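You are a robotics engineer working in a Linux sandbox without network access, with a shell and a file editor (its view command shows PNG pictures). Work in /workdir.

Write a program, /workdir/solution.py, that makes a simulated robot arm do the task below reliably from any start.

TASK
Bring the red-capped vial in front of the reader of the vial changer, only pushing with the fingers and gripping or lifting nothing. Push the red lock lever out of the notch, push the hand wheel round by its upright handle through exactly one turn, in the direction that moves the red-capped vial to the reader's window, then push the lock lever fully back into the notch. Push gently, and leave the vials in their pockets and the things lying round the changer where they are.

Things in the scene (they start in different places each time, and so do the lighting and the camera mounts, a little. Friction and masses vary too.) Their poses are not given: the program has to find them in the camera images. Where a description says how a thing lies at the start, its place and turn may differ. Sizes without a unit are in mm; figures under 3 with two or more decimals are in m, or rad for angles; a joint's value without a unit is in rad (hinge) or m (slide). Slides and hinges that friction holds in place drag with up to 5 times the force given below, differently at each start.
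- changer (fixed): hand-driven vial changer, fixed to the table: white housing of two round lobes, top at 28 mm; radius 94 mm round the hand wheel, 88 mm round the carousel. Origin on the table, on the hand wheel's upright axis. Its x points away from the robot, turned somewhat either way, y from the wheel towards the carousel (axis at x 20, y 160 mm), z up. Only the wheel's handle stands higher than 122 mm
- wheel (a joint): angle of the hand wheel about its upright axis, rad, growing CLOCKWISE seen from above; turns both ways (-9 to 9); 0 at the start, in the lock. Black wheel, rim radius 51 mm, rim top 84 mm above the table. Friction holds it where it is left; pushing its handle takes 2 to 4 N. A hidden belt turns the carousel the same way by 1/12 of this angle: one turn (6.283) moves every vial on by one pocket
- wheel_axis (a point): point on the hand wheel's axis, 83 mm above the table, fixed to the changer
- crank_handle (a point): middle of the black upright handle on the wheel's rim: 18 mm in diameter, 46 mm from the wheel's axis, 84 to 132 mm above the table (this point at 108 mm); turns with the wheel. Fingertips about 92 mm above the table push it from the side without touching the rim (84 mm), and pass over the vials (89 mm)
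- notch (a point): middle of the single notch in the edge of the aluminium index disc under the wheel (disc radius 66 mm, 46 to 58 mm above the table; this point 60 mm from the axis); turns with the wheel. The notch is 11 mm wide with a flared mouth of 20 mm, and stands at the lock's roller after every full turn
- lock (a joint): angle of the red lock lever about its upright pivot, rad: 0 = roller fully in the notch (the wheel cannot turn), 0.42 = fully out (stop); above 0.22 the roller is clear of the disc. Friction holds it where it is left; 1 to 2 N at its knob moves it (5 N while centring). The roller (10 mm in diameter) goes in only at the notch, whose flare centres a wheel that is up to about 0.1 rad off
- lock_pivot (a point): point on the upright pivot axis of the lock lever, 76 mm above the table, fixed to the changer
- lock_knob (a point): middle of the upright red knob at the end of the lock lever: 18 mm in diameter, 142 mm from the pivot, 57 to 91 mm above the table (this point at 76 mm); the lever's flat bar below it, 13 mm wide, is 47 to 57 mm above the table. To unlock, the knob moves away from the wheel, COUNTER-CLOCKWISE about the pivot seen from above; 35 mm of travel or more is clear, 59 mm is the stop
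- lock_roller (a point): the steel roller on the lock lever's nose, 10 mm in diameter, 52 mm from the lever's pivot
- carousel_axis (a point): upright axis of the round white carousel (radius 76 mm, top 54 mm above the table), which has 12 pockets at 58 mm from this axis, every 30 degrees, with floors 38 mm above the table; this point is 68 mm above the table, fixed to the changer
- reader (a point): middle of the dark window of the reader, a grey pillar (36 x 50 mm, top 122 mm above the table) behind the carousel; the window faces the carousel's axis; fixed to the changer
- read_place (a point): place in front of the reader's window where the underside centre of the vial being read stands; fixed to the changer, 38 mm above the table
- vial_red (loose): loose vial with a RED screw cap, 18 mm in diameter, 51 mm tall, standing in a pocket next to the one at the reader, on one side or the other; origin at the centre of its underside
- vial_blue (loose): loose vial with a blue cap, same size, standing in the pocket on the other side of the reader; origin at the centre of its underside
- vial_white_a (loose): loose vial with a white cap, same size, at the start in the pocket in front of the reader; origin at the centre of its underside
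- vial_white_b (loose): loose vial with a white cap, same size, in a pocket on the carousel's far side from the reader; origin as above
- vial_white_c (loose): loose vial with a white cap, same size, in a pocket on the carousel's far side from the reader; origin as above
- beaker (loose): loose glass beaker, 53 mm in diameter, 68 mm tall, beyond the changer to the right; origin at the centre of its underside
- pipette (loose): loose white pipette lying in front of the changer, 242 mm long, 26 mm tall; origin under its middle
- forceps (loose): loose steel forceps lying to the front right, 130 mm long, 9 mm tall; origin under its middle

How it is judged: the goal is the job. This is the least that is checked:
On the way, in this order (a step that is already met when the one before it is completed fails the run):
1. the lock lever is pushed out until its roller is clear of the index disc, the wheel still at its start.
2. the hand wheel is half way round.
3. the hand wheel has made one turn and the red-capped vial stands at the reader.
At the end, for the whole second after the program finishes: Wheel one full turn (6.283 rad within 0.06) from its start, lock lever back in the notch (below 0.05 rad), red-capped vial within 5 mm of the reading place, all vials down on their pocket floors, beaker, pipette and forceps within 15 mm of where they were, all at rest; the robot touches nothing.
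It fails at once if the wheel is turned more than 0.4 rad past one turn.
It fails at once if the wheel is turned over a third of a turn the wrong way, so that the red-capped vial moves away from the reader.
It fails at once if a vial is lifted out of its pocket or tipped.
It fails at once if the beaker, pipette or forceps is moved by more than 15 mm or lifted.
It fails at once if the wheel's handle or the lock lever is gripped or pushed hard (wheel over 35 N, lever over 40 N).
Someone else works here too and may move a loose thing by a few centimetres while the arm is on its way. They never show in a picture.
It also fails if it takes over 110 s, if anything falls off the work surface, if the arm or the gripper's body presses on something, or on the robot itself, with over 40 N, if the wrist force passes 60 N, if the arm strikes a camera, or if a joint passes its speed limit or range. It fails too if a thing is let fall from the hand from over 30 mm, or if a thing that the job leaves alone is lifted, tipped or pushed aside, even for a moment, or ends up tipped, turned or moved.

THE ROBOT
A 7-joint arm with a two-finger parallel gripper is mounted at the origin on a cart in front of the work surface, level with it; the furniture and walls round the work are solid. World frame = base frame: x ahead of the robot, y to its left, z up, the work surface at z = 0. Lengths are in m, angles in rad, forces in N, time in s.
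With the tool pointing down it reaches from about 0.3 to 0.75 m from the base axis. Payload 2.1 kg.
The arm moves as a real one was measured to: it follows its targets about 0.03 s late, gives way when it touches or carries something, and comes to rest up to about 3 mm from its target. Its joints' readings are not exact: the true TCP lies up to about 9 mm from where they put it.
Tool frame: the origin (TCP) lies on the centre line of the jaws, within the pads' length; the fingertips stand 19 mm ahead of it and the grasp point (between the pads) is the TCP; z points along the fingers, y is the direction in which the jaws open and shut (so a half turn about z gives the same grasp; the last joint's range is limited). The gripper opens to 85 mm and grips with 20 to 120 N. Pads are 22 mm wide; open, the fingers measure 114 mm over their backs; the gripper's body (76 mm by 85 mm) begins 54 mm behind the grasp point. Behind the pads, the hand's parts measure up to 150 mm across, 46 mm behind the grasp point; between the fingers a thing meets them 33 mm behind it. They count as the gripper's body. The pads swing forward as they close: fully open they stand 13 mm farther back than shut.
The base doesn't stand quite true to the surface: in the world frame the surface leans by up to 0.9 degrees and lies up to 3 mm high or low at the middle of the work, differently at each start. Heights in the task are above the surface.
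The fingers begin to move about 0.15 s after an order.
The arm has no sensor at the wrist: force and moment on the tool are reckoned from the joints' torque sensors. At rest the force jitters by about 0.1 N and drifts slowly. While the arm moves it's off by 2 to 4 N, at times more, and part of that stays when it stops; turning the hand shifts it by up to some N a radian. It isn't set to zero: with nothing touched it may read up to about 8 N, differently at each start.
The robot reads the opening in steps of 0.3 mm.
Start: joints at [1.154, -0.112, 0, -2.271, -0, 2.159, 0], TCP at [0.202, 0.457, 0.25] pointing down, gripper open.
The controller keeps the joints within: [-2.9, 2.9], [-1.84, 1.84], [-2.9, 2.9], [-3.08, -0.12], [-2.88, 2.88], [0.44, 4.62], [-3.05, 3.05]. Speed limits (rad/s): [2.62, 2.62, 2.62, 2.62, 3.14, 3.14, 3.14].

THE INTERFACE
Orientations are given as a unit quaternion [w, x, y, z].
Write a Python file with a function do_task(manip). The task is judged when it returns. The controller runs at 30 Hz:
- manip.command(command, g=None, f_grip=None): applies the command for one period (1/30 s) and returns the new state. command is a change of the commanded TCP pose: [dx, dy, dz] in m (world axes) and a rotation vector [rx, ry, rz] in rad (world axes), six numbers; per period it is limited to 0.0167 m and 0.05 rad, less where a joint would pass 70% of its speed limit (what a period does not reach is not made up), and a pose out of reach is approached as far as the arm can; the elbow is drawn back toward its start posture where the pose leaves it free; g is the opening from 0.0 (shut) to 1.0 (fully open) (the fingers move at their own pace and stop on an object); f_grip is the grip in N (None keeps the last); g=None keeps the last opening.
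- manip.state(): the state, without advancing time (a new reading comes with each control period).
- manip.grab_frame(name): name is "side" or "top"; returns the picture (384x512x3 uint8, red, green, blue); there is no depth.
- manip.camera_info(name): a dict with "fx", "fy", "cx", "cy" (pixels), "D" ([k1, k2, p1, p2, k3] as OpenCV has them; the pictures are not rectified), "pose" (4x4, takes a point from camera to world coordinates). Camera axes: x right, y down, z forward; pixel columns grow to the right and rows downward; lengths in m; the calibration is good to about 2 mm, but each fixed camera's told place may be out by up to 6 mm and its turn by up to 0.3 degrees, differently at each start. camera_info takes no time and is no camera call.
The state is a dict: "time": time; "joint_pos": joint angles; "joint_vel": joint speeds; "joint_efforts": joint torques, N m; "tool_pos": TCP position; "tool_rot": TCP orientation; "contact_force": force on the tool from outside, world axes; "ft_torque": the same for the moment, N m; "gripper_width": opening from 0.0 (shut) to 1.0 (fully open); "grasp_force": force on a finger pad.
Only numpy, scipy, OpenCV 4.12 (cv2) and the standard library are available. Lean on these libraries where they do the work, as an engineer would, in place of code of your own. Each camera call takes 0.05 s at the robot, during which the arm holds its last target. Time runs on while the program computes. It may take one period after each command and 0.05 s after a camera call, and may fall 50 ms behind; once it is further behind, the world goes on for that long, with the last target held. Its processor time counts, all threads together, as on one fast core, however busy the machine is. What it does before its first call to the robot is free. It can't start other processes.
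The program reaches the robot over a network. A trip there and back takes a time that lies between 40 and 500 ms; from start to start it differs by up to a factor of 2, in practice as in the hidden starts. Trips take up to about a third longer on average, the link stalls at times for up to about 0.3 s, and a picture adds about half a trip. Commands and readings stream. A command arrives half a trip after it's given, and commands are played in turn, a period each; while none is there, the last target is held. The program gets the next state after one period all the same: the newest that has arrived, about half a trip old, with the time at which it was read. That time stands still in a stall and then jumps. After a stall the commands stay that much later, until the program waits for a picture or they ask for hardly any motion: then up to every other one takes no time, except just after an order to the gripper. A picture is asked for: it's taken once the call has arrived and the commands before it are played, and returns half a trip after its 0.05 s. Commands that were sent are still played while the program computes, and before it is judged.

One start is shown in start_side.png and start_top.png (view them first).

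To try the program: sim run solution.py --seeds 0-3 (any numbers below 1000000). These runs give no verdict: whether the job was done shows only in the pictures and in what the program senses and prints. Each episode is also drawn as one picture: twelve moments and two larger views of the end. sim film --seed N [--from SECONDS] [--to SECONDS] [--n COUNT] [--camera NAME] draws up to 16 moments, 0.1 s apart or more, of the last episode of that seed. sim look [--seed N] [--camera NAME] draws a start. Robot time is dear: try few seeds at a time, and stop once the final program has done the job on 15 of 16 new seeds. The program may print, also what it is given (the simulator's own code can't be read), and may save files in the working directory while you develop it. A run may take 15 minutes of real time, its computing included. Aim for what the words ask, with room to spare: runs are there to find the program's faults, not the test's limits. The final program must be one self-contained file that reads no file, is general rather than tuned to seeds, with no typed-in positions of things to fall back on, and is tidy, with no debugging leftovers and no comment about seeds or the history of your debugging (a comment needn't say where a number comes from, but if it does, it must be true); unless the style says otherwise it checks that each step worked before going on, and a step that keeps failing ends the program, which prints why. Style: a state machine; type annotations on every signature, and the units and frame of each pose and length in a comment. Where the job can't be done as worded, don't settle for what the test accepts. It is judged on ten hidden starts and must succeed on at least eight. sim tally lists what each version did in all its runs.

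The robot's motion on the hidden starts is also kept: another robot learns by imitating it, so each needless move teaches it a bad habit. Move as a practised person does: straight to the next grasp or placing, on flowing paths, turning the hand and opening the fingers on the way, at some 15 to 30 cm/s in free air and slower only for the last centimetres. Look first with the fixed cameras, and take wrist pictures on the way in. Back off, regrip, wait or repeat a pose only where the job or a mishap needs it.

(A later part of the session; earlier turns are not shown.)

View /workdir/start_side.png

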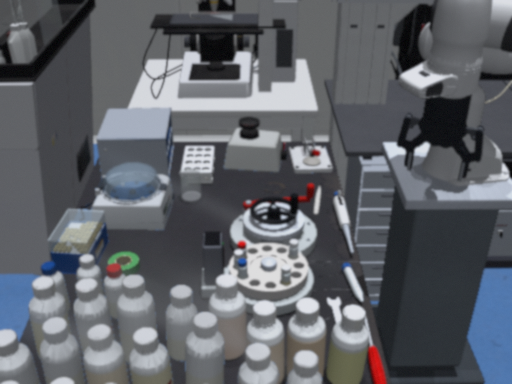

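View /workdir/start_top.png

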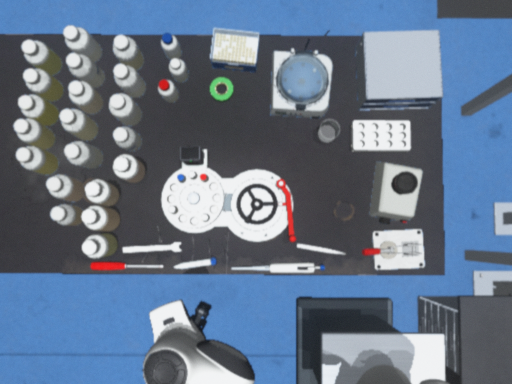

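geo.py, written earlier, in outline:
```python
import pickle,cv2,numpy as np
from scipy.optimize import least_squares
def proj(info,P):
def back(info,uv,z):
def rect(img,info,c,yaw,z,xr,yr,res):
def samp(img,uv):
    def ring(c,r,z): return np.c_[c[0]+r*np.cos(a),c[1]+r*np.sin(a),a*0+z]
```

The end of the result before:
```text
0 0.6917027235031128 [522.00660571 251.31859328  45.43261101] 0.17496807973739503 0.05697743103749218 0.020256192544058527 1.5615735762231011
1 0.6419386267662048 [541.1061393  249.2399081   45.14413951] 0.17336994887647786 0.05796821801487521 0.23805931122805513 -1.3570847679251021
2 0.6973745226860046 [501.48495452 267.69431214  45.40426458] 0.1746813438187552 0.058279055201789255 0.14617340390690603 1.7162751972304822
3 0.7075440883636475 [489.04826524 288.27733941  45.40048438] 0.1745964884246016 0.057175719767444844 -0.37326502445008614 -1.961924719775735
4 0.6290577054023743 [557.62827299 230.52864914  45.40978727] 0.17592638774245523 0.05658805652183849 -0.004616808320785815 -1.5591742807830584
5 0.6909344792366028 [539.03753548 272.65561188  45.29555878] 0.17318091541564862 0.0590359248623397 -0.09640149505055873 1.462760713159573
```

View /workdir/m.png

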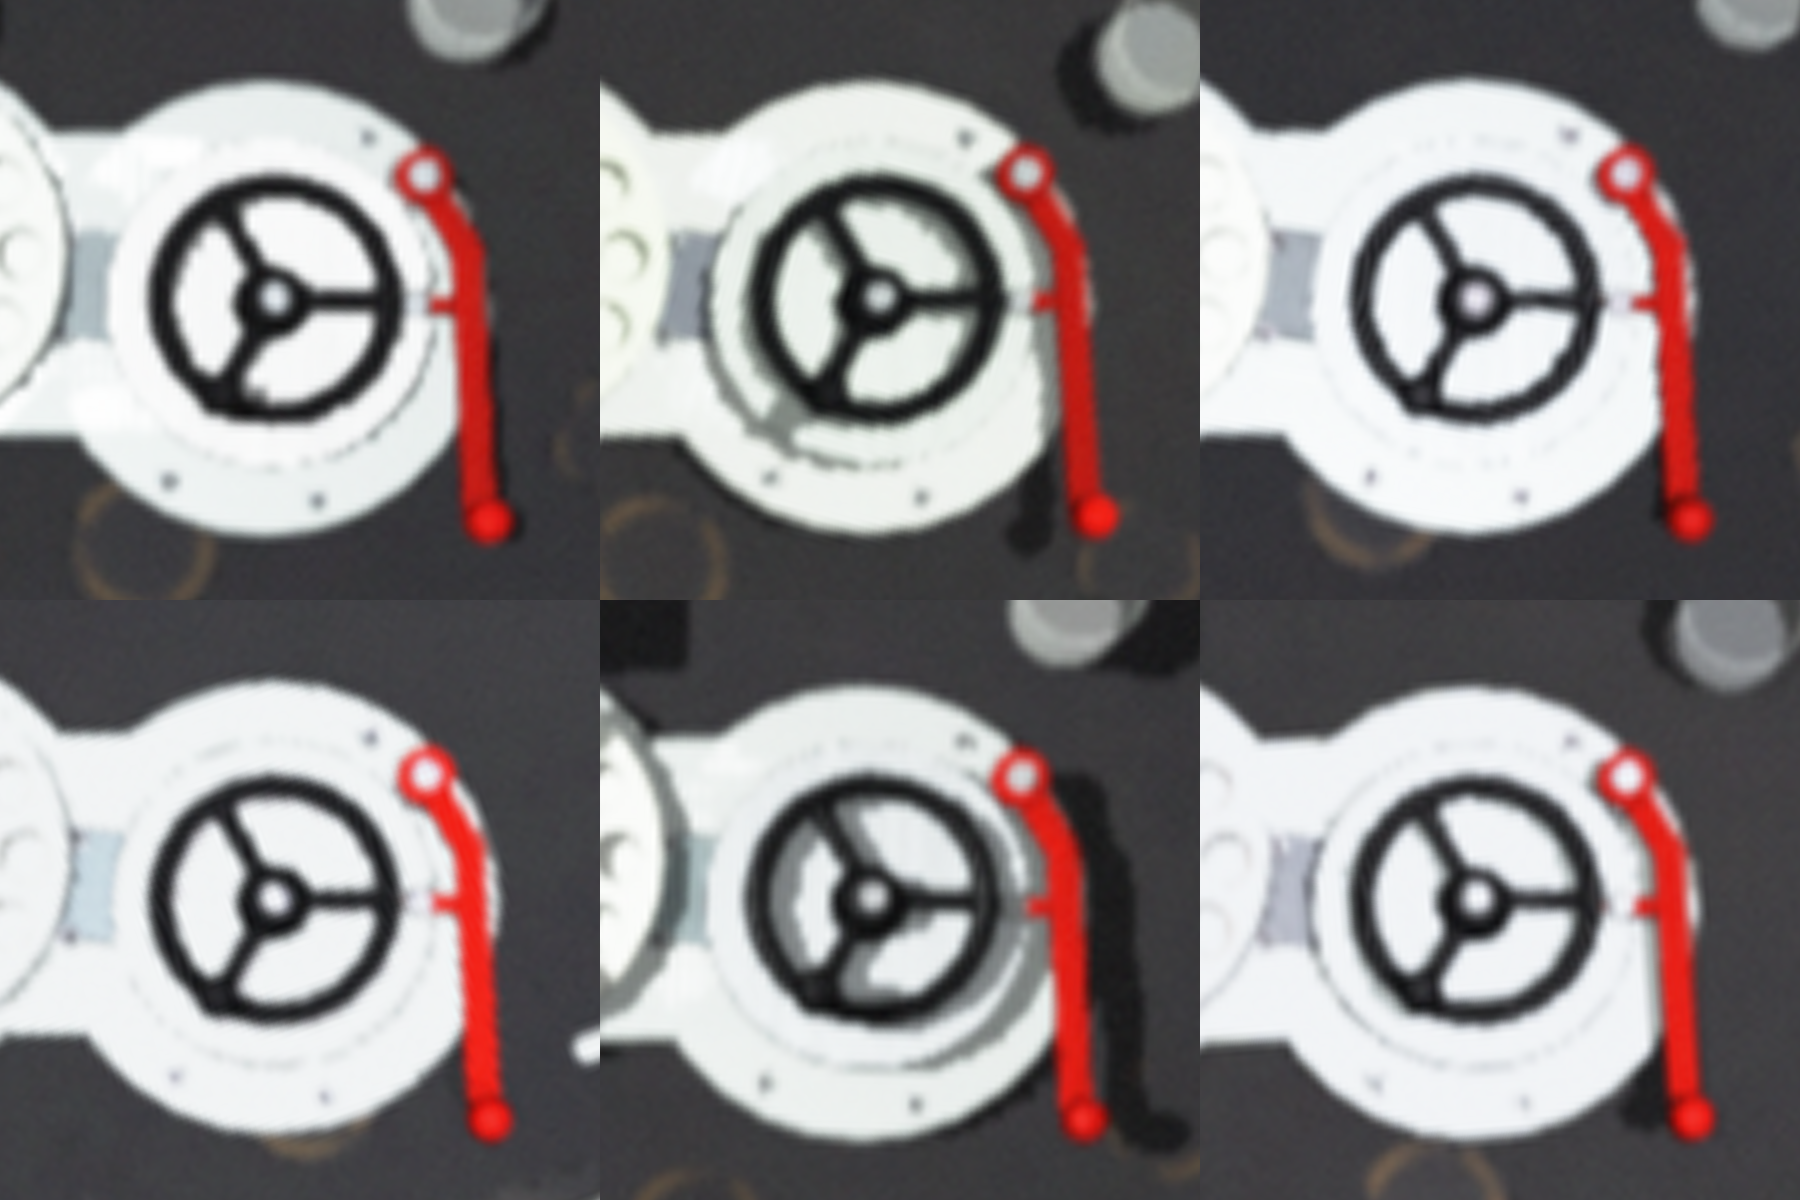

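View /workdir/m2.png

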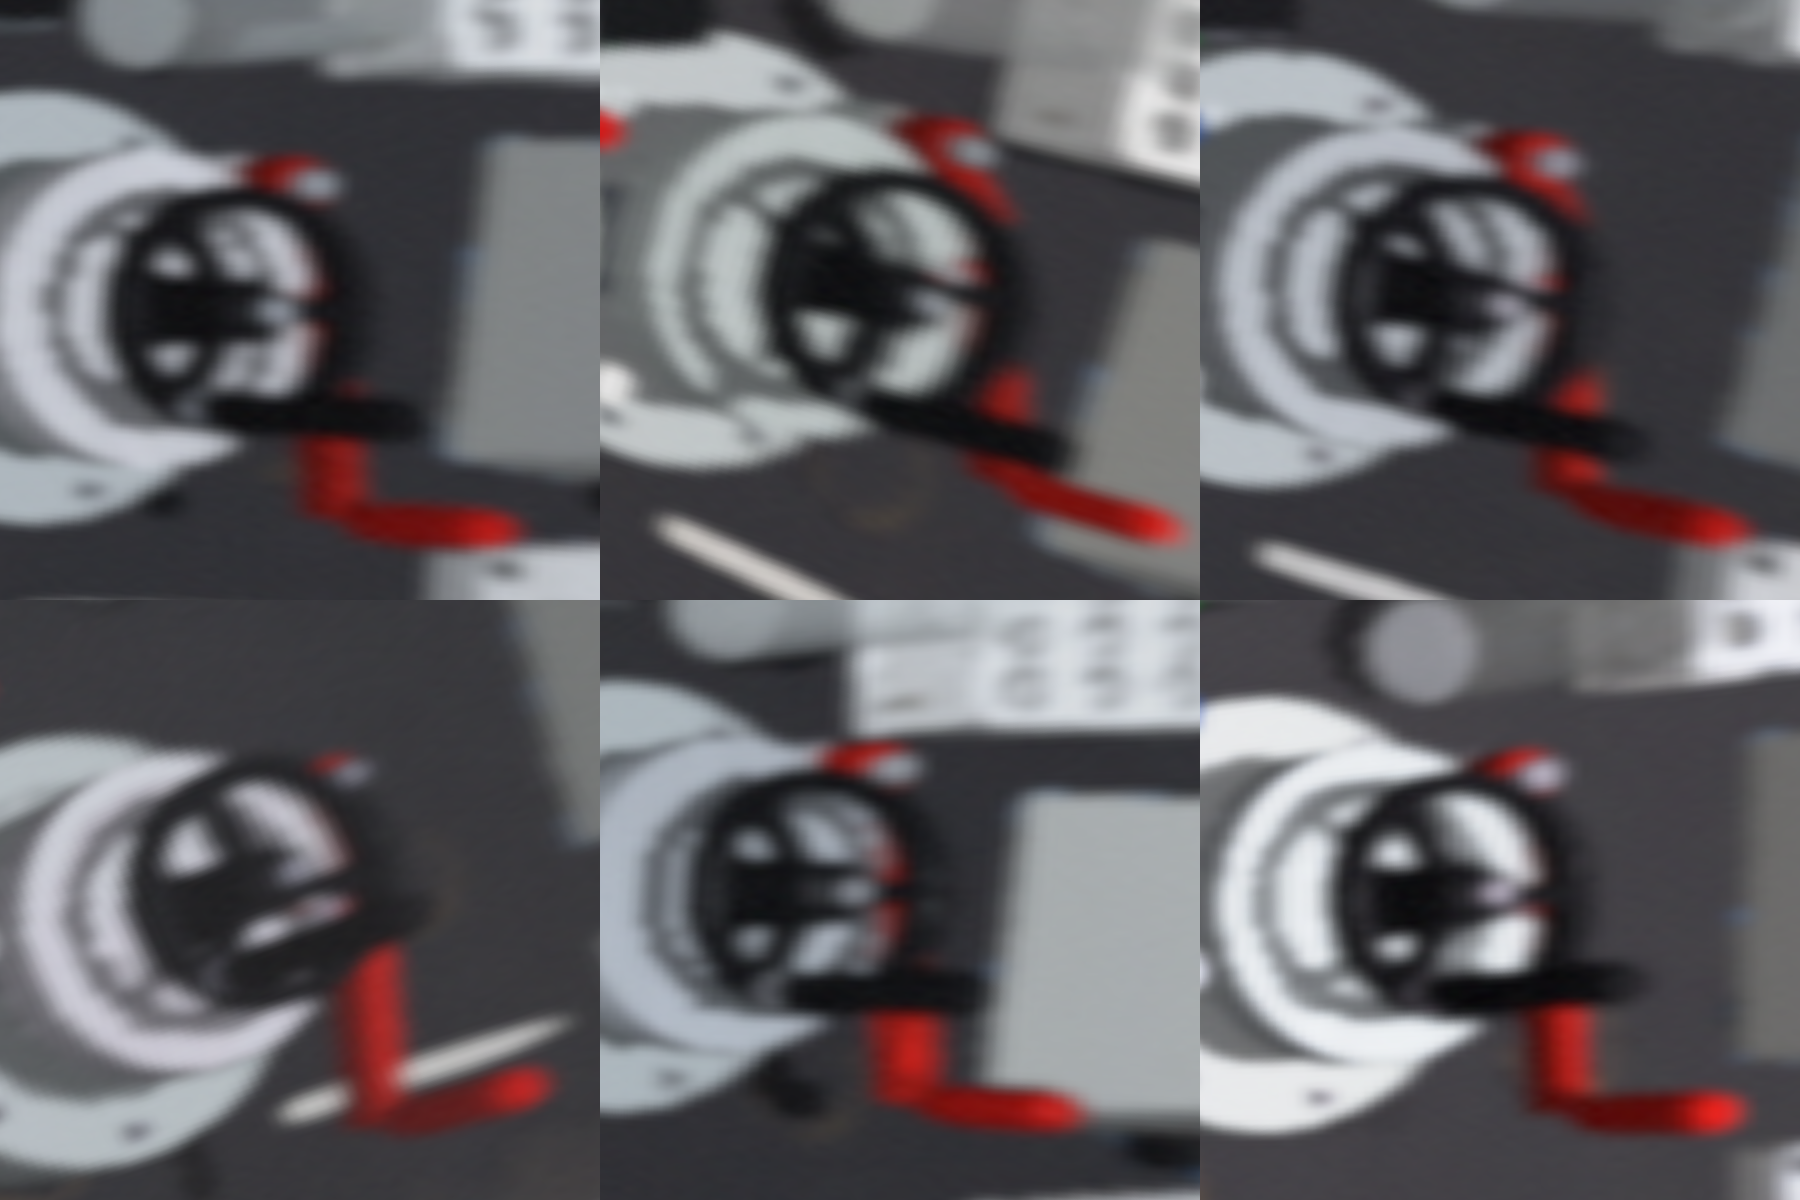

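```bash
cd /workdir; cat > ex1.py <<'E'
import numpy as np, pickle, cv2
from scipy.spatial.transform import Rotation as Ro
C=np.array([.5220,.2513]); YAW=0.012
def u(a): return np.array([np.cos(a),np.sin(a)])
def W(p): return C+np.array([[np.cos(YAW),-np.sin(YAW)],[np.sin(YAW),np.cos(YAW)]])@np.array(p)
def do_task(m):
    s=m.state(); cur=np.r_[s['tool_pos'],1.154]; log=[]; pics=[]
    def step(p):
        nonlocal cur
        d=p-cur; s=m.command(np.r_[d[:3],0,0,d[3]],g=0.0,f_grip=20); cur=p.copy(); log.append((cur,s)); return s
    def path(f,T):
        n=int(T*30)
        for i in range(1,n+1):
            t=i/n; step(f(t*t*(3-2*t)))
    def go(p,T):
        a=cur.copy(); p=np.array(p); path(lambda t:a+(p-a)*t,T)
    def look(tag):
        for _ in range(8): step(cur)
        t=m.grab_frame('top'); sd=m.grab_frame('side'); s=step(cur)
        pics.append((tag,cur.copy(),s,t,sd)); print(tag,round(s['time'],2),np.round((s['tool_pos']-cur[:3])*1e3,1),np.round(s['contact_force'],1),np.round(s['joint_pos'],2))
    look('start')
    piv=W((.052,-.06)); a0=YAW+np.pi+.184
    def lev(l,off,z): a=a0+l; return np.r_[piv+.142*u(a)+off*u(a+np.pi/2),z+.019,a-np.pi]
    go(lev(0,-.03,.17),2.5); go(lev(0,-.03,.072),1.2); look('pre')
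    path(lambda t:lev(.33*t,-.03+.015*min(1,t*3),.072),2.5); look('out')
    go(lev(.33,-.025,.16),1)
    th0=YAW+2.618
    def wh(ph,off,z,de=0):
        a=th0-ph; return np.r_[C+.046*u(a)+off*u(a-np.pi/2),z+.019,a+de]
    go(wh(0,-.03,.16),2.4); go(wh(0,-.03,.10),1); look('w0')
    go(wh(0,-.0155,.10),.6)
    for k in range(6):
        path(lambda t:wh(.8*(k+t),-.0155,.10),1.3); look(f'w{k+1}')
    go(wh(4.8,-.03,.10),.6); look('rel'); go(wh(4.8,-.03,.16),.6)
    go(lev(.33,.03,.16),2); go(lev(.33,.03,.072),1); look('lk')
    pickle.dump((log,pics,m.camera_info('top'),m.camera_info('side')),open('data/ex1.pkl','wb'))
E
sim run ex1.py --seeds 0; python3 -c "
import pickle,cv2,numpy as np
log,pics,ti,si=pickle.load(open('data/ex1.pkl','rb'))
for j,(a,b,c,d),n in ((3,(110,290,210,390),'m'),(4,(110,290,190,370),'m2')):
  im=[cv2.resize(p[j][a:b,c:d,::-1],None,fx=2.6,fy=2.6,interpolation=cv2.INTER_CUBIC) for p in pics]
  cv2.imwrite(n+'.png',np.vstack([np.hstack(im[i:i+4]) for i in range(0,12,4)]))"
```

View /workdir/m.png

View /workdir/m2.png

```text
seed 0: ran (36.24 s)
  peaks (forces smoothed over 0.04 s; joint_speed as a share of its limit): {'wrist_N': 5.81, 'joint_speed': 0.51}
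  printed:
    start 0.79 [0. 0. 0.] [ 2.5  2.2 -4.7] [ 1.15 -0.11 -0.   -2.27 -0.    2.16  0.  ]
    pre 5.37 [-0.1  0.6 -0.1] [ 3.9  0.7 -4.8] [ 0.56  0.11 -0.13 -2.49  0.02  2.6   0.21]
    out 8.76 [-3.3  2.7 -0.2] [ 0.1  5.7 -3.5] [ 0.37  0.08 -0.07 -2.52  0.02  2.6  -0.24]
    w0 14.05 [ 0.   0.6 -0. ] [-4.7  1.2 -3.6] [ 0.46  0.18  0.02 -2.29 -0.01  2.47 -2.14]
    w1 16.87 [-0.5 -1.4  1. ] [-4.   0.1 -3.6] [ 0.58  0.29 -0.05 -2.13  0.02  2.41 -1.31]
    w2 19.07 [-1.6 -0.   1.1] [-2.2  0.7 -2. ] [ 0.62  0.38 -0.11 -1.98  0.06  2.36 -0.56]
    w3 21.23 [0.6 2.8 1.1] [ 4.4  4.5 -2.4] [ 0.6   0.43 -0.15 -1.91  0.09  2.34  0.17]
    w4 23.52 [2.9 1.3 0.7] [ 7.8  0.  -4.3] [ 0.57  0.41 -0.18 -1.94  0.1   2.35  0.9 ]
    w5 26.07 [2.4 0.2 0.4] [ 6.3 -4.9 -4.6] [ 0.55  0.33 -0.19 -2.08  0.09  2.4   1.67]
    w6 28.4 [ 1.6 -0.5  0.1] [ 0.7 -6.7 -5.6] [ 0.56  0.23 -0.18 -2.22  0.06  2.44  2.5 ]
    rel 30.05 [0.3 1.  0.1] [-1.3 -3.  -5.5] [ 0.49  0.25 -0.13 -2.19  0.05  2.44  2.49]
    lk 34.8 [0.2 0.7 0. ] [ 4.9  0.9 -4. ] [ 0.26  0.12 -0.06 -2.48  0.01  2.59  0.02]
seed 0 drawn, picture: /workdir/pics/film_7_0.png
1 run
```

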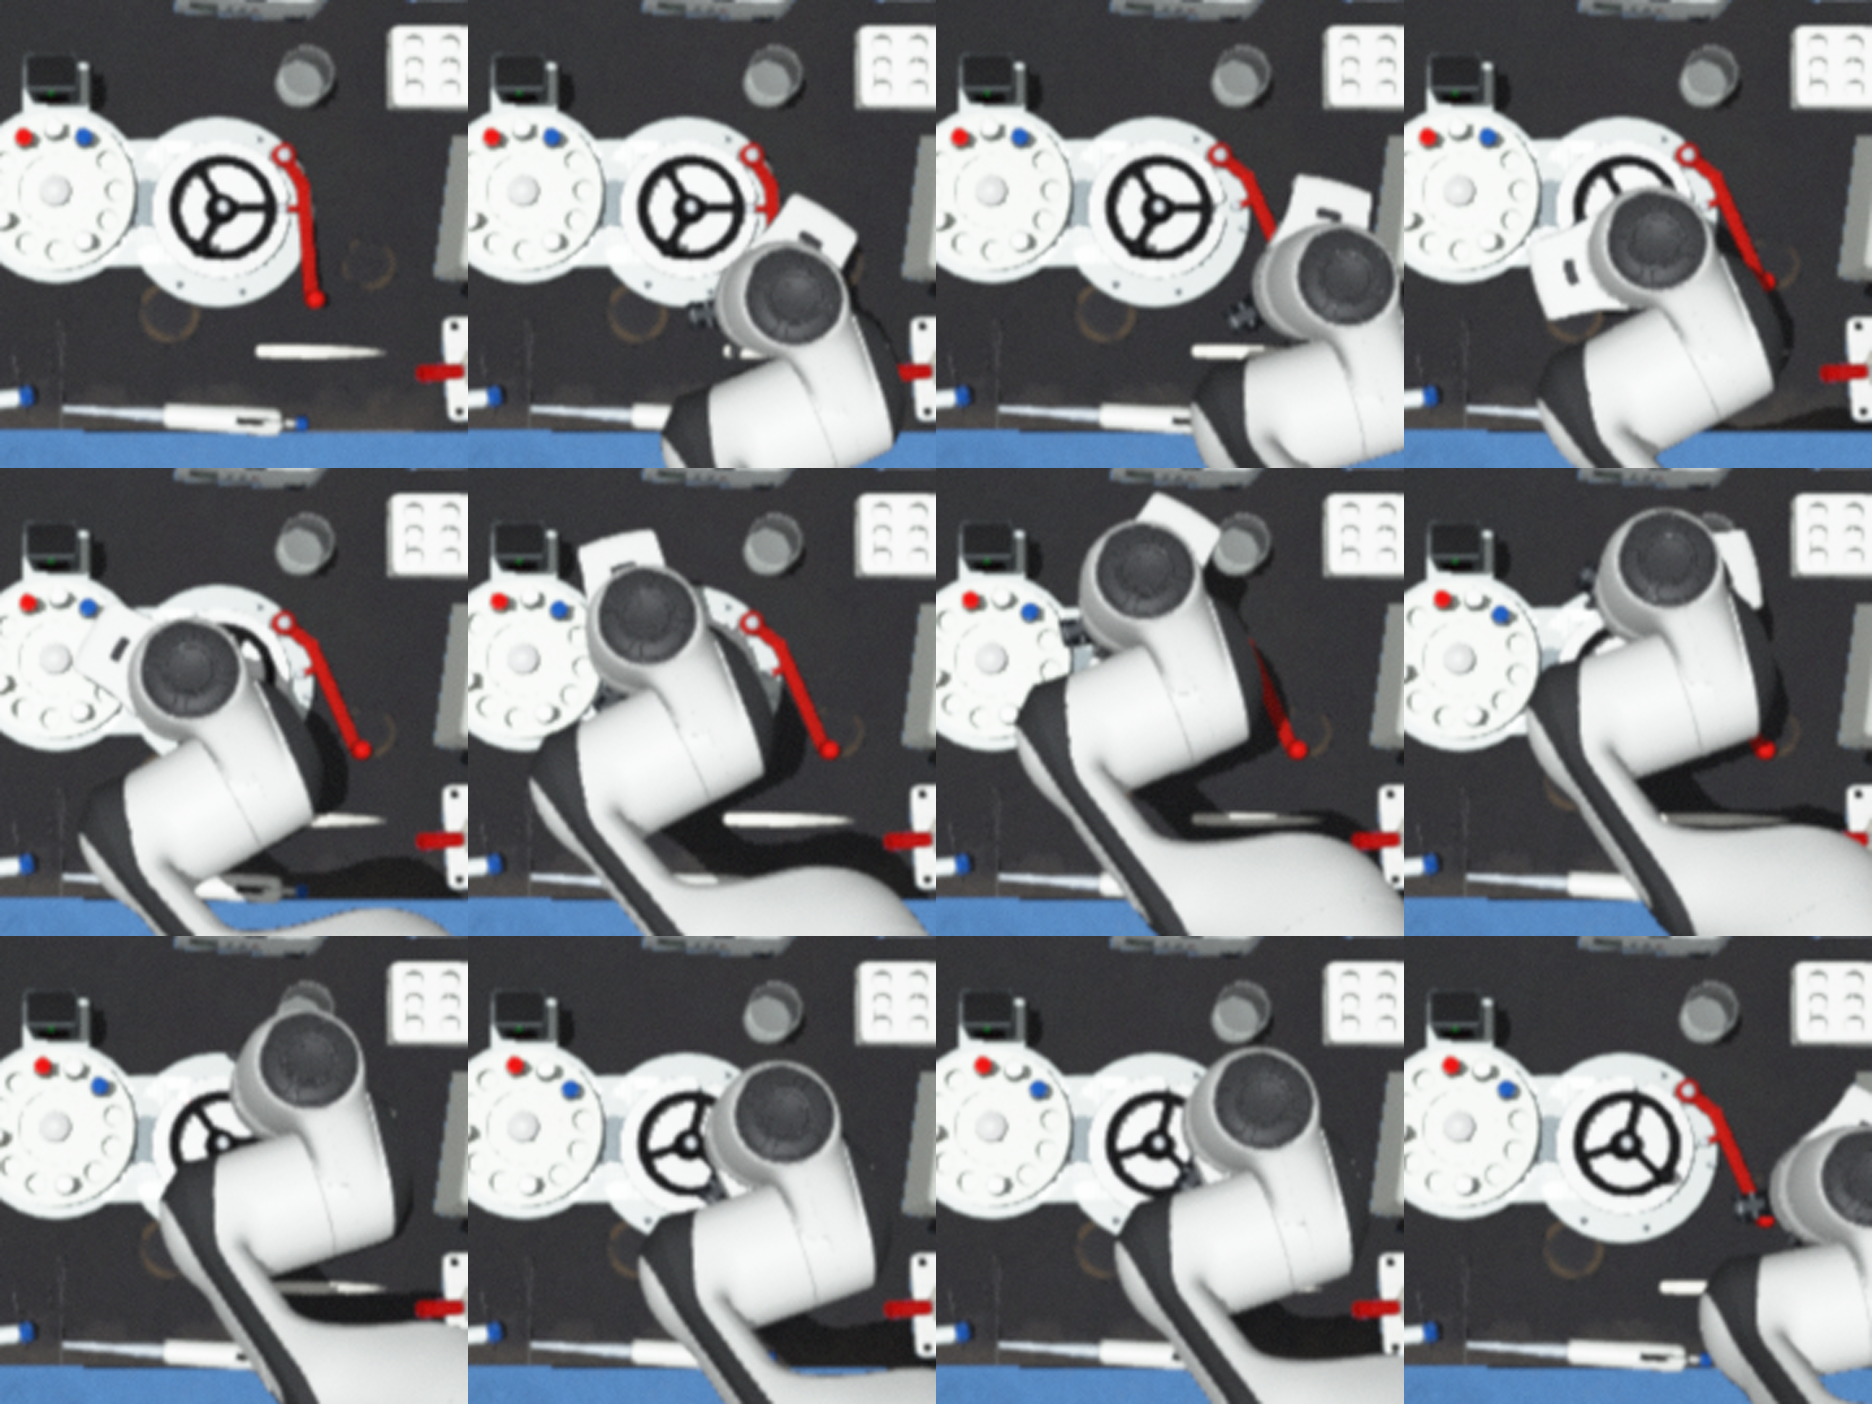

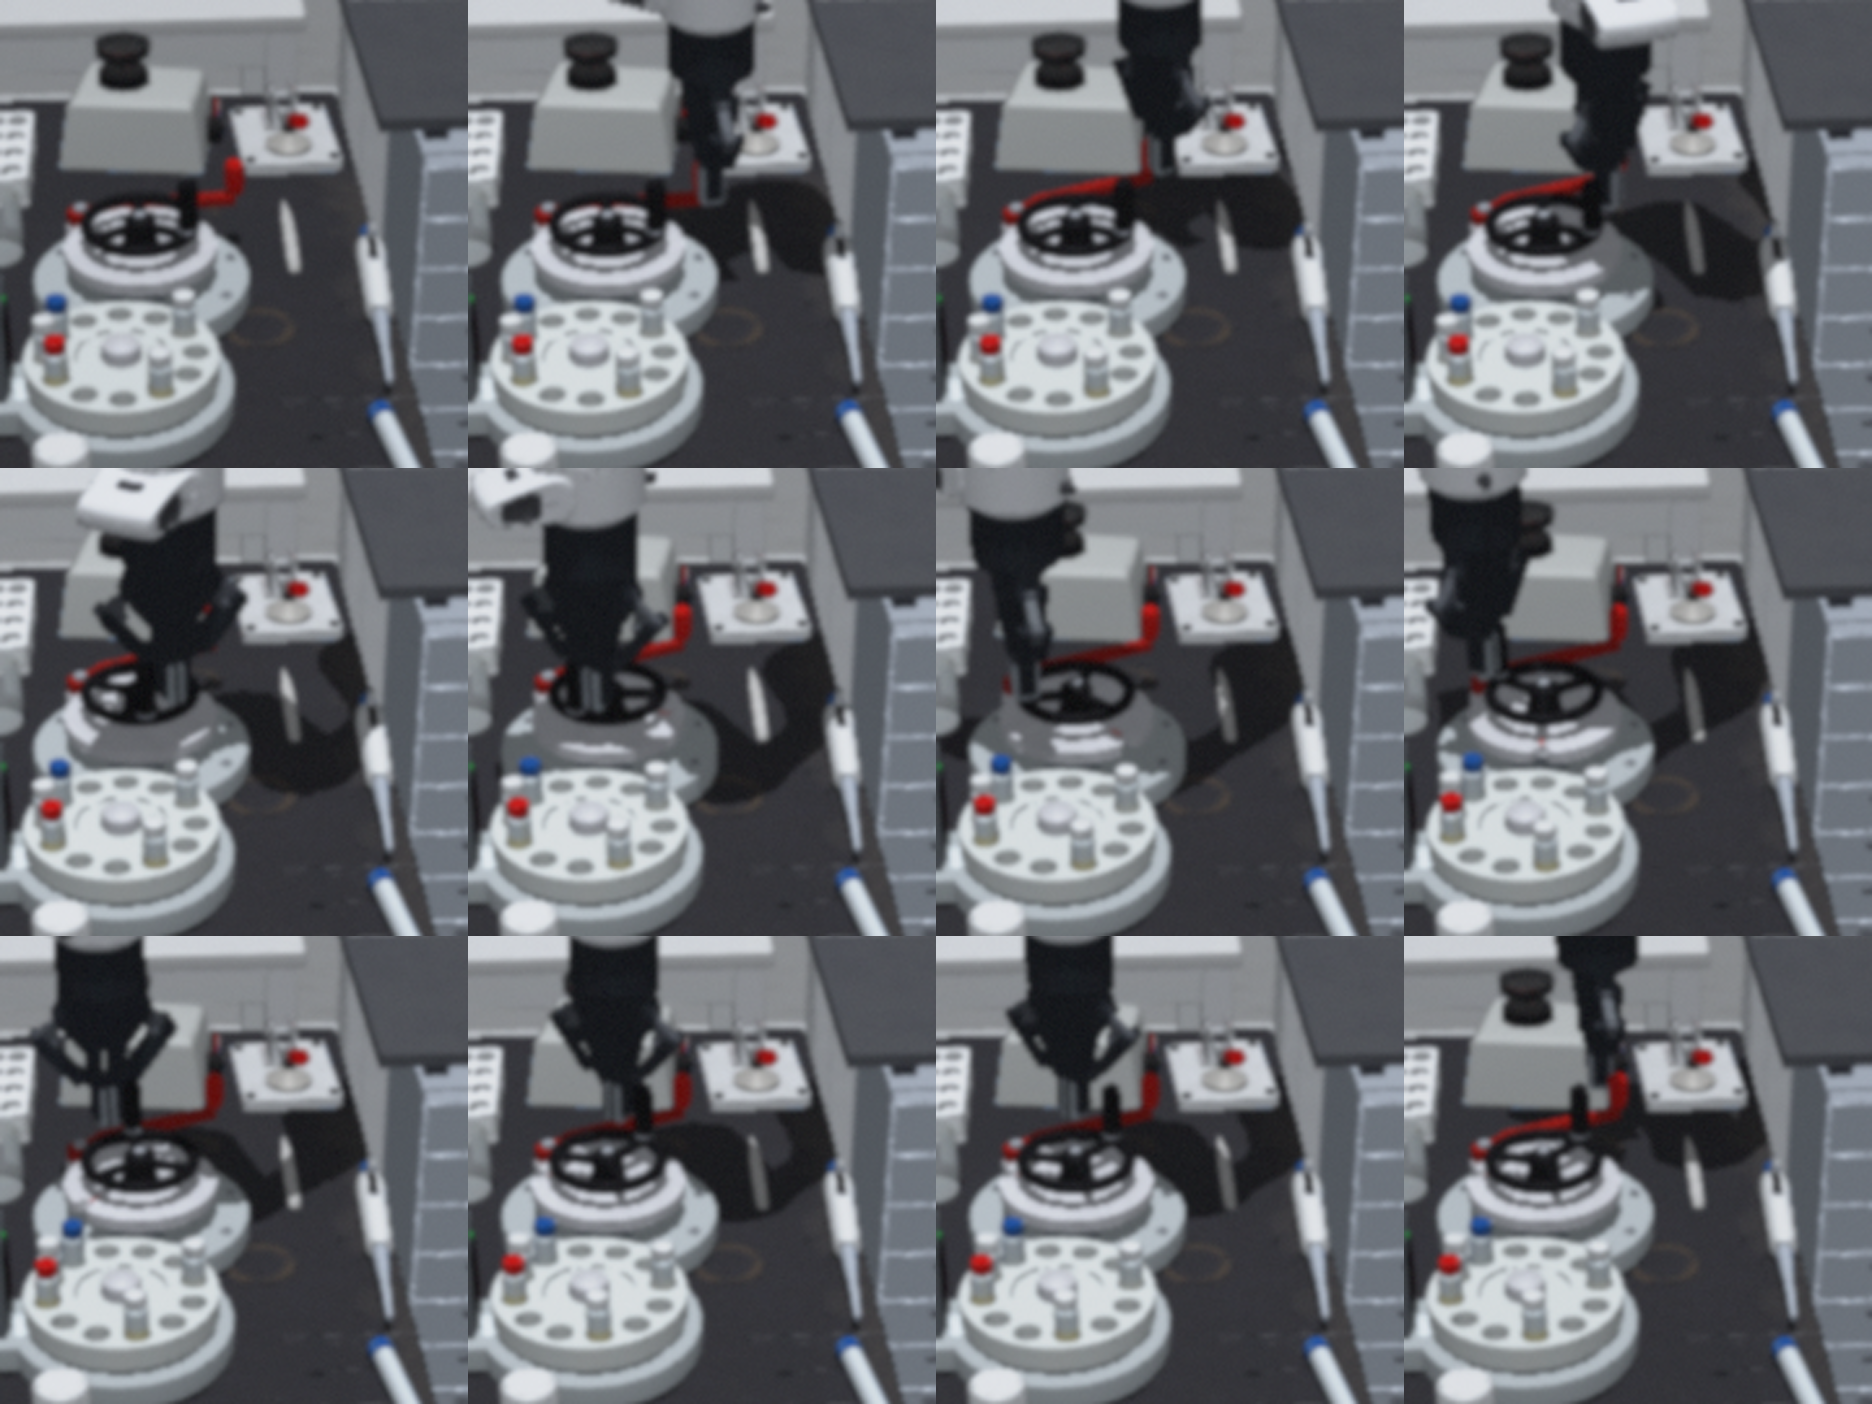

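```bash
cd /workdir; cat > an1.py <<'E'
from geo import *
from scipy.spatial.transform import Rotation as Ro
log,pics,ti,si=pickle.load(open('data/ex1.pkl','rb'))
obs=[];ims=[]
for tag,cur,s,t,sd in pics[1:]:
    z=Ro.from_quat(s['tool_rot'],scalar_first=True).as_matrix()[:,2]
    p=s['tool_pos']-.33*z; g=t.astype(np.float32).mean(2)
    uv=proj(ti,p); a=np.linspace(0,2*np.pi,60,endpoint=False); U=np.c_[np.cos(a),np.sin(a)]
    c=uv.copy()
    for it in range(4):
        rs=np.arange(12,25,.1); pr=samp(g,c+U[:,None]*rs[None,:,None]); gr=samp(g,c+U[:,None]*(rs+.7)[None,:,None])-samp(g,c+U[:,None]*(rs-.7)[None,:,None])
        pts=c+U*rs[gr.argmax(1)][:,None]
        f=least_squares(lambda x:np.linalg.norm(pts-x[:2],axis=1)-x[2],np.r_[c,18],loss='cauchy',f_scale=.3); c=f.x[:2]
    print(tag,uv.round(1),f.x.round(2),np.median(abs(f.fun)).round(2),z.round(4))
    obs.append((s['tool_pos'],z,f.x))
    ims.append(rect(t,ti,p[:2],0,p[2],(-.07,.07),(-.07,.07),.0004)[:350,:350])
def res(x): return np.concatenate([proj(ti,p-x[0]*z+[x[1],x[2],0])-c[:2] for p,z,c in obs])
f=least_squares(res,[.33,0,0]); print(f.x,f.fun.round(2))
print([round(c[2]/ti['fx']*(np.linalg.inv(ti['pose'])@np.r_[p-f.x[0]*z,1])[2],4) for p,z,c in obs])
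cv2.imwrite('m.png',np.vstack([np.hstack(ims[:5]),np.hstack(ims[5:10])])[...,::-1])
for i in range(0,len(log),12):
    c,s=log[i]; print(i,round(s['time'],2),(c[:3]*1e3).round(1),(s['tool_pos']*1e3).round(1),s['contact_force'].round(1),round(s['gripper_width'],3),round(s['grasp_force'],1))
E
python3 an1.py
```

View /workdir/m.png

```text
pre [336.8 225.5] [334.88 223.51  18.71] 0.25 [-0.0016 -0.0024 -1.    ]
out [369.  218.2] [367.32 216.08  18.68] 0.28 [-0.0074  0.001  -1.    ]
w0 [308.9 204. ] [306.74 202.06  19.01] 0.19 [-1.8e-03 -3.0e-04 -1.0e+00]
w1 [285.  188.9] [282.62 186.97  18.97] 0.18 [ 1.0e-04 -2.6e-03 -1.0e+00]
w2 [280.9 168.3] [278.35 166.68  18.61] 0.2 [-2.7e-03  4.0e-04 -1.0e+00]
w3 [292.3 151. ] [289.87 149.36  18.59] 0.2 [ 0.0027  0.005  -1.    ]
w4 [313.4 146.7] [310.77 145.09  18.42] 0.26 [ 0.0033  0.0025 -1.    ]
w5 [330.7 159.4] [328.29 157.55  18.59] 0.25 [ 0.0023  0.001  -1.    ]
w6 [333.5 180.3] [331.24 178.31  18.86] 0.24 [ 0.e+00 -4.e-04 -1.e+00]
rel [337.8 174.9] [335.46 173.13  18.73] 0.27 [ 0.0028  0.0026 -1.    ]
lk [390.6 205.2] [389.01 202.7   18.79] 0.28 [-0.001  -0.0027 -1.    ]
[0.33213707 0.00325555 0.0042124 ] [-0.2   0.17 -0.38  0.25 -0.09  0.09  0.02  0.06  0.19 -0.33  0.12 -0.3
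  0.41 -0.37  0.16 -0.08  0.07  0.06  0.15 -0.16 -0.47  0.63]
[np.float64(0.0342), np.float64(0.0342), np.float64(0.0339), np.float64(0.0338), np.float64(0.0333), np.float64(0.0333), np.float64(0.033), np.float64(0.0333), np.float64(0.0337), np.float64(0.0335), np.float64(0.0344)]
0 0.0 [202.  456.3 249.7] [202.  456.3 249.7] [ 2.5  2.8 -4.6] 0.999 0.0
12 0.92 [203.9 454.1 249.2] [202.  456.3 249.7] [ 2.6  2.2 -4.5] 0.0 0.0
24 1.33 [228.7 425.5 242.6] [215.1 442.5 246.4] [ 1.6  3.3 -4.9] 0.0 0.0
36 1.71 [273.5 373.8 230.7] [247.  405.9 238.1] [ 1.8  3.8 -5.2] 0.0 0.0
48 2.12 [327.2 311.9 216.3] [299.  345.4 224.2] [ 1.7  4.  -6.9] 0.0 0.0
60 2.53 [378.5 252.6 202.6] [353.1 281.1 210.7] [ 1.2  3.1 -4.4] 0.0 0.0
72 2.92 [416.3 209.  192.5] [396.1 230.7 198.2] [ 3.5  3.9 -5.4] 0.0 0.0
84 3.33 [429.6 193.7 188.8] [425.8 196.7 190.2] [ 3.9  2.3 -5.1] 0.0 0.0
96 3.73 [429.6 193.7 159.9] [428.9 194.1 182.9] [ 5.   2.1 -4.8] 0.0 0.0
108 4.12 [429.6 193.7 112.9] [428.8 193.8 139.4] [ 5.4 -0.5 -3.7] 0.0 0.0
120 4.53 [429.6 193.7  91. ] [429.2 193.9  97. ] [ 4.5  0.8 -3.9] 0.0 0.0
132 5.51 [429.7 192.9  91. ] [429.5 194.3  90.9] [ 3.8  0.6 -4.9] 0.0 0.0
144 5.9 [430.9 183.   91. ] [430.5 190.6  91. ] [ 3.8  0.6 -4.8] 0.0 0.0
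156 6.3 [434.4 165.2  91. ] [431.4 179.8  91. ] [ 2.4  8.  -5. ] -0.0 2.0
168 6.69 [437.2 153.5  91. ] [434.  162.7  90.9] [ 1.7  7.2 -5.4] -0.0 2.0
180 7.08 [440.4 143.4  91. ] [436.3 152.2  90.8] [-0.4  6.2 -4. ] -0.0 2.0
192 7.5 [443.3 136.1  91. ] [439.1 142.3  90.8] [-0.3  6.3 -2.4] -0.0 2.1
204 7.9 [444.4 133.6  91. ] [440.9 137.   90.7] [ 0.6  6.2 -4. ] -0.0 2.0
216 8.91 [444.1 134.   95.3] [441.1 136.3  90.7] [ 0.   5.6 -3.5] -0.0 1.9
228 9.3 [441.6 138.4 139.4] [444.  137.4 110.6] [ 3.9  2.2 -7.4] -0.0 0.0
240 9.68 [439.4 142.1 177.9] [440.9 141.8 159. ] [ 4.4  1.3 -7.6] 0.0 0.0
252 10.11 [440.8 147.8 179. ] [438.8 143.8 179.5] [ 3.6  3.  -4. ] 0.0 0.0
264 10.5 [445.6 165.8 179. ] [441.6 154.7 179.2] [ 2.   0.9 -5. ] 0.0 0.0
276 10.91 [452.1 190.6 179. ] [447.7 177.  179.1] [ 1.9  2.  -5.9] 0.0 0.0
288 11.28 [458.9 216.4 179. ] [454.2 201.2 179.1] [ 0.   2.  -5.8] 0.0 0.0
300 11.7 [464.5 237.3 179. ] [461.2 226.7 179.1] [-1.8  0.9 -5.7] 0.0 0.0
312 12.1 [467.1 247.4 179. ] [466.  243.5 179.1] [-3.4 -1.  -5. ] 0.0 0.0
324 12.48 [467.2 247.7 163.4] [467.3 247.6 178.7] [-1.8 -0.5 -3.2] 0.0 0.0
336 12.91 [467.2 247.7 129.5] [466.8 247.9 148.3] [-3.2  0.  -3.4] 0.0 0.0
348 13.29 [467.2 247.7 119. ] [467.  248.2 120.7] [-3.2 -1.2 -4.4] 0.0 0.0
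360 14.3 [469.6 251.9 119. ] [467.2 248.4 119. ] [-4.8  0.9 -3.6] 0.0 0.0
372 14.7 [474.3 260.4 119. ] [471.3 257.5 119.9] [-6.6 -1.9 -3.6] -0.0 1.3
384 15.08 [477.2 269.9 119. ] [473.5 261.8 119.6] [-5.9 -1.6 -4.3] -0.0 1.3
396 15.5 [486.5 284.4 119. ] [480.1 276.3 119.7] [-4.8 -1.6 -4. ] -0.0 1.4
408 15.9 [495.  291.6 119. ] [491.1 287.9 119.9] [-4.   0.4 -3.5] -0.0 1.4
420 16.91 [495.3 291.8 119. ] [494.7 290.4 120. ] [-3.9 -0.1 -3.4] -0.0 1.2
432 17.3 [504.1 296.4 119. ] [496.7 292.  120. ] [-4.2  0.6 -3. ] -0.0 1.4
444 17.7 [521.1 299.8 119. ] [511.1 297.8 120.2] [-3.6  3.  -2.6] -0.0 1.4
456 18.11 [532.1 298.8 119. ] [526.3 299.  120.2] [-2.1  2.4 -2.9] -0.0 1.6
468 19.07 [532.5 298.7 119. ] [530.9 298.6 120.1] [-2.1  0.5 -2. ] -0.0 1.9
480 19.5 [541.9 295.6 119. ] [533.4 298.5 120.2] [-1.4  3.6 -3.6] -0.0 1.9
492 19.9 [556.2 285.8 119. ] [548.7 292.6 120.2] [ 2.1  4.8 -2.3] -0.0 1.9
504 20.27 [563.1 277.1 119. ] [560.8 283.  120.2] [ 4.2  4.1 -4.7] -0.0 1.9
516 21.27 [563.3 276.8 119. ] [563.8 279.7 120. ] [ 4.3  4.6 -2.4] -0.0 1.8
528 21.64 [567.6 267.8 119. ] [565.  278.1 120.2] [ 6.4  7.7 -6.7] -0.0 1.9
540 22.06 [570.5 250.8 119. ] [572.3 262.3 120.1] [ 6.3  3.  -3.8] -0.0 1.7
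552 22.48 [569.2 239.8 119. ] [572.5 250.3 119.5] [ 9.2  1.1 -3.9] -0.0 2.0
564 23.56 [569.1 239.5 119. ] [572.  240.9 119.7] [ 7.9 -0.1 -4.4] -0.0 1.5
576 23.98 [565.7 230.1 119. ] [571.8 238.4 119.7] [10.5 -0.2 -5.9] -0.0 1.9
588 24.36 [555.5 216.2 119. ] [567.7 229.1 119.7] [ 7.2 -3.1 -4.1] -0.0 0.3
600 24.77 [546.6 209.5 119. ] [558.9 215.9 119.2] [ 7.6 -3.  -6.1] -0.0 1.8
612 26.12 [546.3 209.3 119. ] [548.7 209.5 119.4] [ 6.1 -4.9 -4.5] -0.0 1.2
624 26.51 [537.2 205.2 119. ] [546.7 207.9 119.4] [ 6.1 -4.6 -4.7] -0.0 1.4
636 26.88 [520.1 202.8 119. ] [533.2 202.5 119.1] [ 3.7 -7.6 -5.3] -0.0 1.4
648 27.32 [509.1 204.5 119. ] [521.5 201.7 119.2] [ 4.2 -5.9 -6.6] -0.0 1.4
660 28.42 [509.  204.5 119. ] [510.5 204.1 119.1] [ 0.5 -6.6 -5.4] -0.0 1.0
672 28.83 [518.6 197.9 119. ] [510.5 204.1 119.1] [ 0.5 -6.3 -5.9] -0.0 1.0
684 29.25 [520.8 196.4 119. ] [518.9 198.2 119.6] [-0.8 -4.7 -6. ] 0.0 0.0
696 30.37 [520.8 196.4 154. ] [521.4 197.5 119.3] [-0.2 -3.7 -5.7] 0.0 0.0
708 30.8 [520.1 195.1 179. ] [521.8 197.7 165.2] [-0.5 -4.8 -5.6] 0.0 0.0
720 31.19 [511.4 178.6 179. ] [520.  195.9 178.9] [ 0.2 -3.6 -6. ] 0.0 0.0
732 31.6 [496.6 150.6 179. ] [510.2 176.4 179.3] [ 2.5 -2.7 -5.7] 0.0 0.0
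744 31.98 [480.9 121.1 179. ] [495.8 149.2 179.3] [ 4.4 -1.7 -4.7] 0.0 0.0
756 32.4 [469.6  99.6 179. ] [479.  118.7 179.2] [ 6.1  0.8 -6.4] 0.0 0.0
768 32.8 [467.   94.7 174.7] [468.6  99.2 179.2] [ 5.   1.7 -6. ] 0.0 0.0
780 33.19 [467.   94.7 130.6] [466.   95.5 174. ] [ 5.2  1.  -2.7] 0.0 0.0
792 33.6 [467.   94.7  92.1] [466.   95.  123.1] [ 5.9 -0.1 -3.4] 0.0 0.0
```

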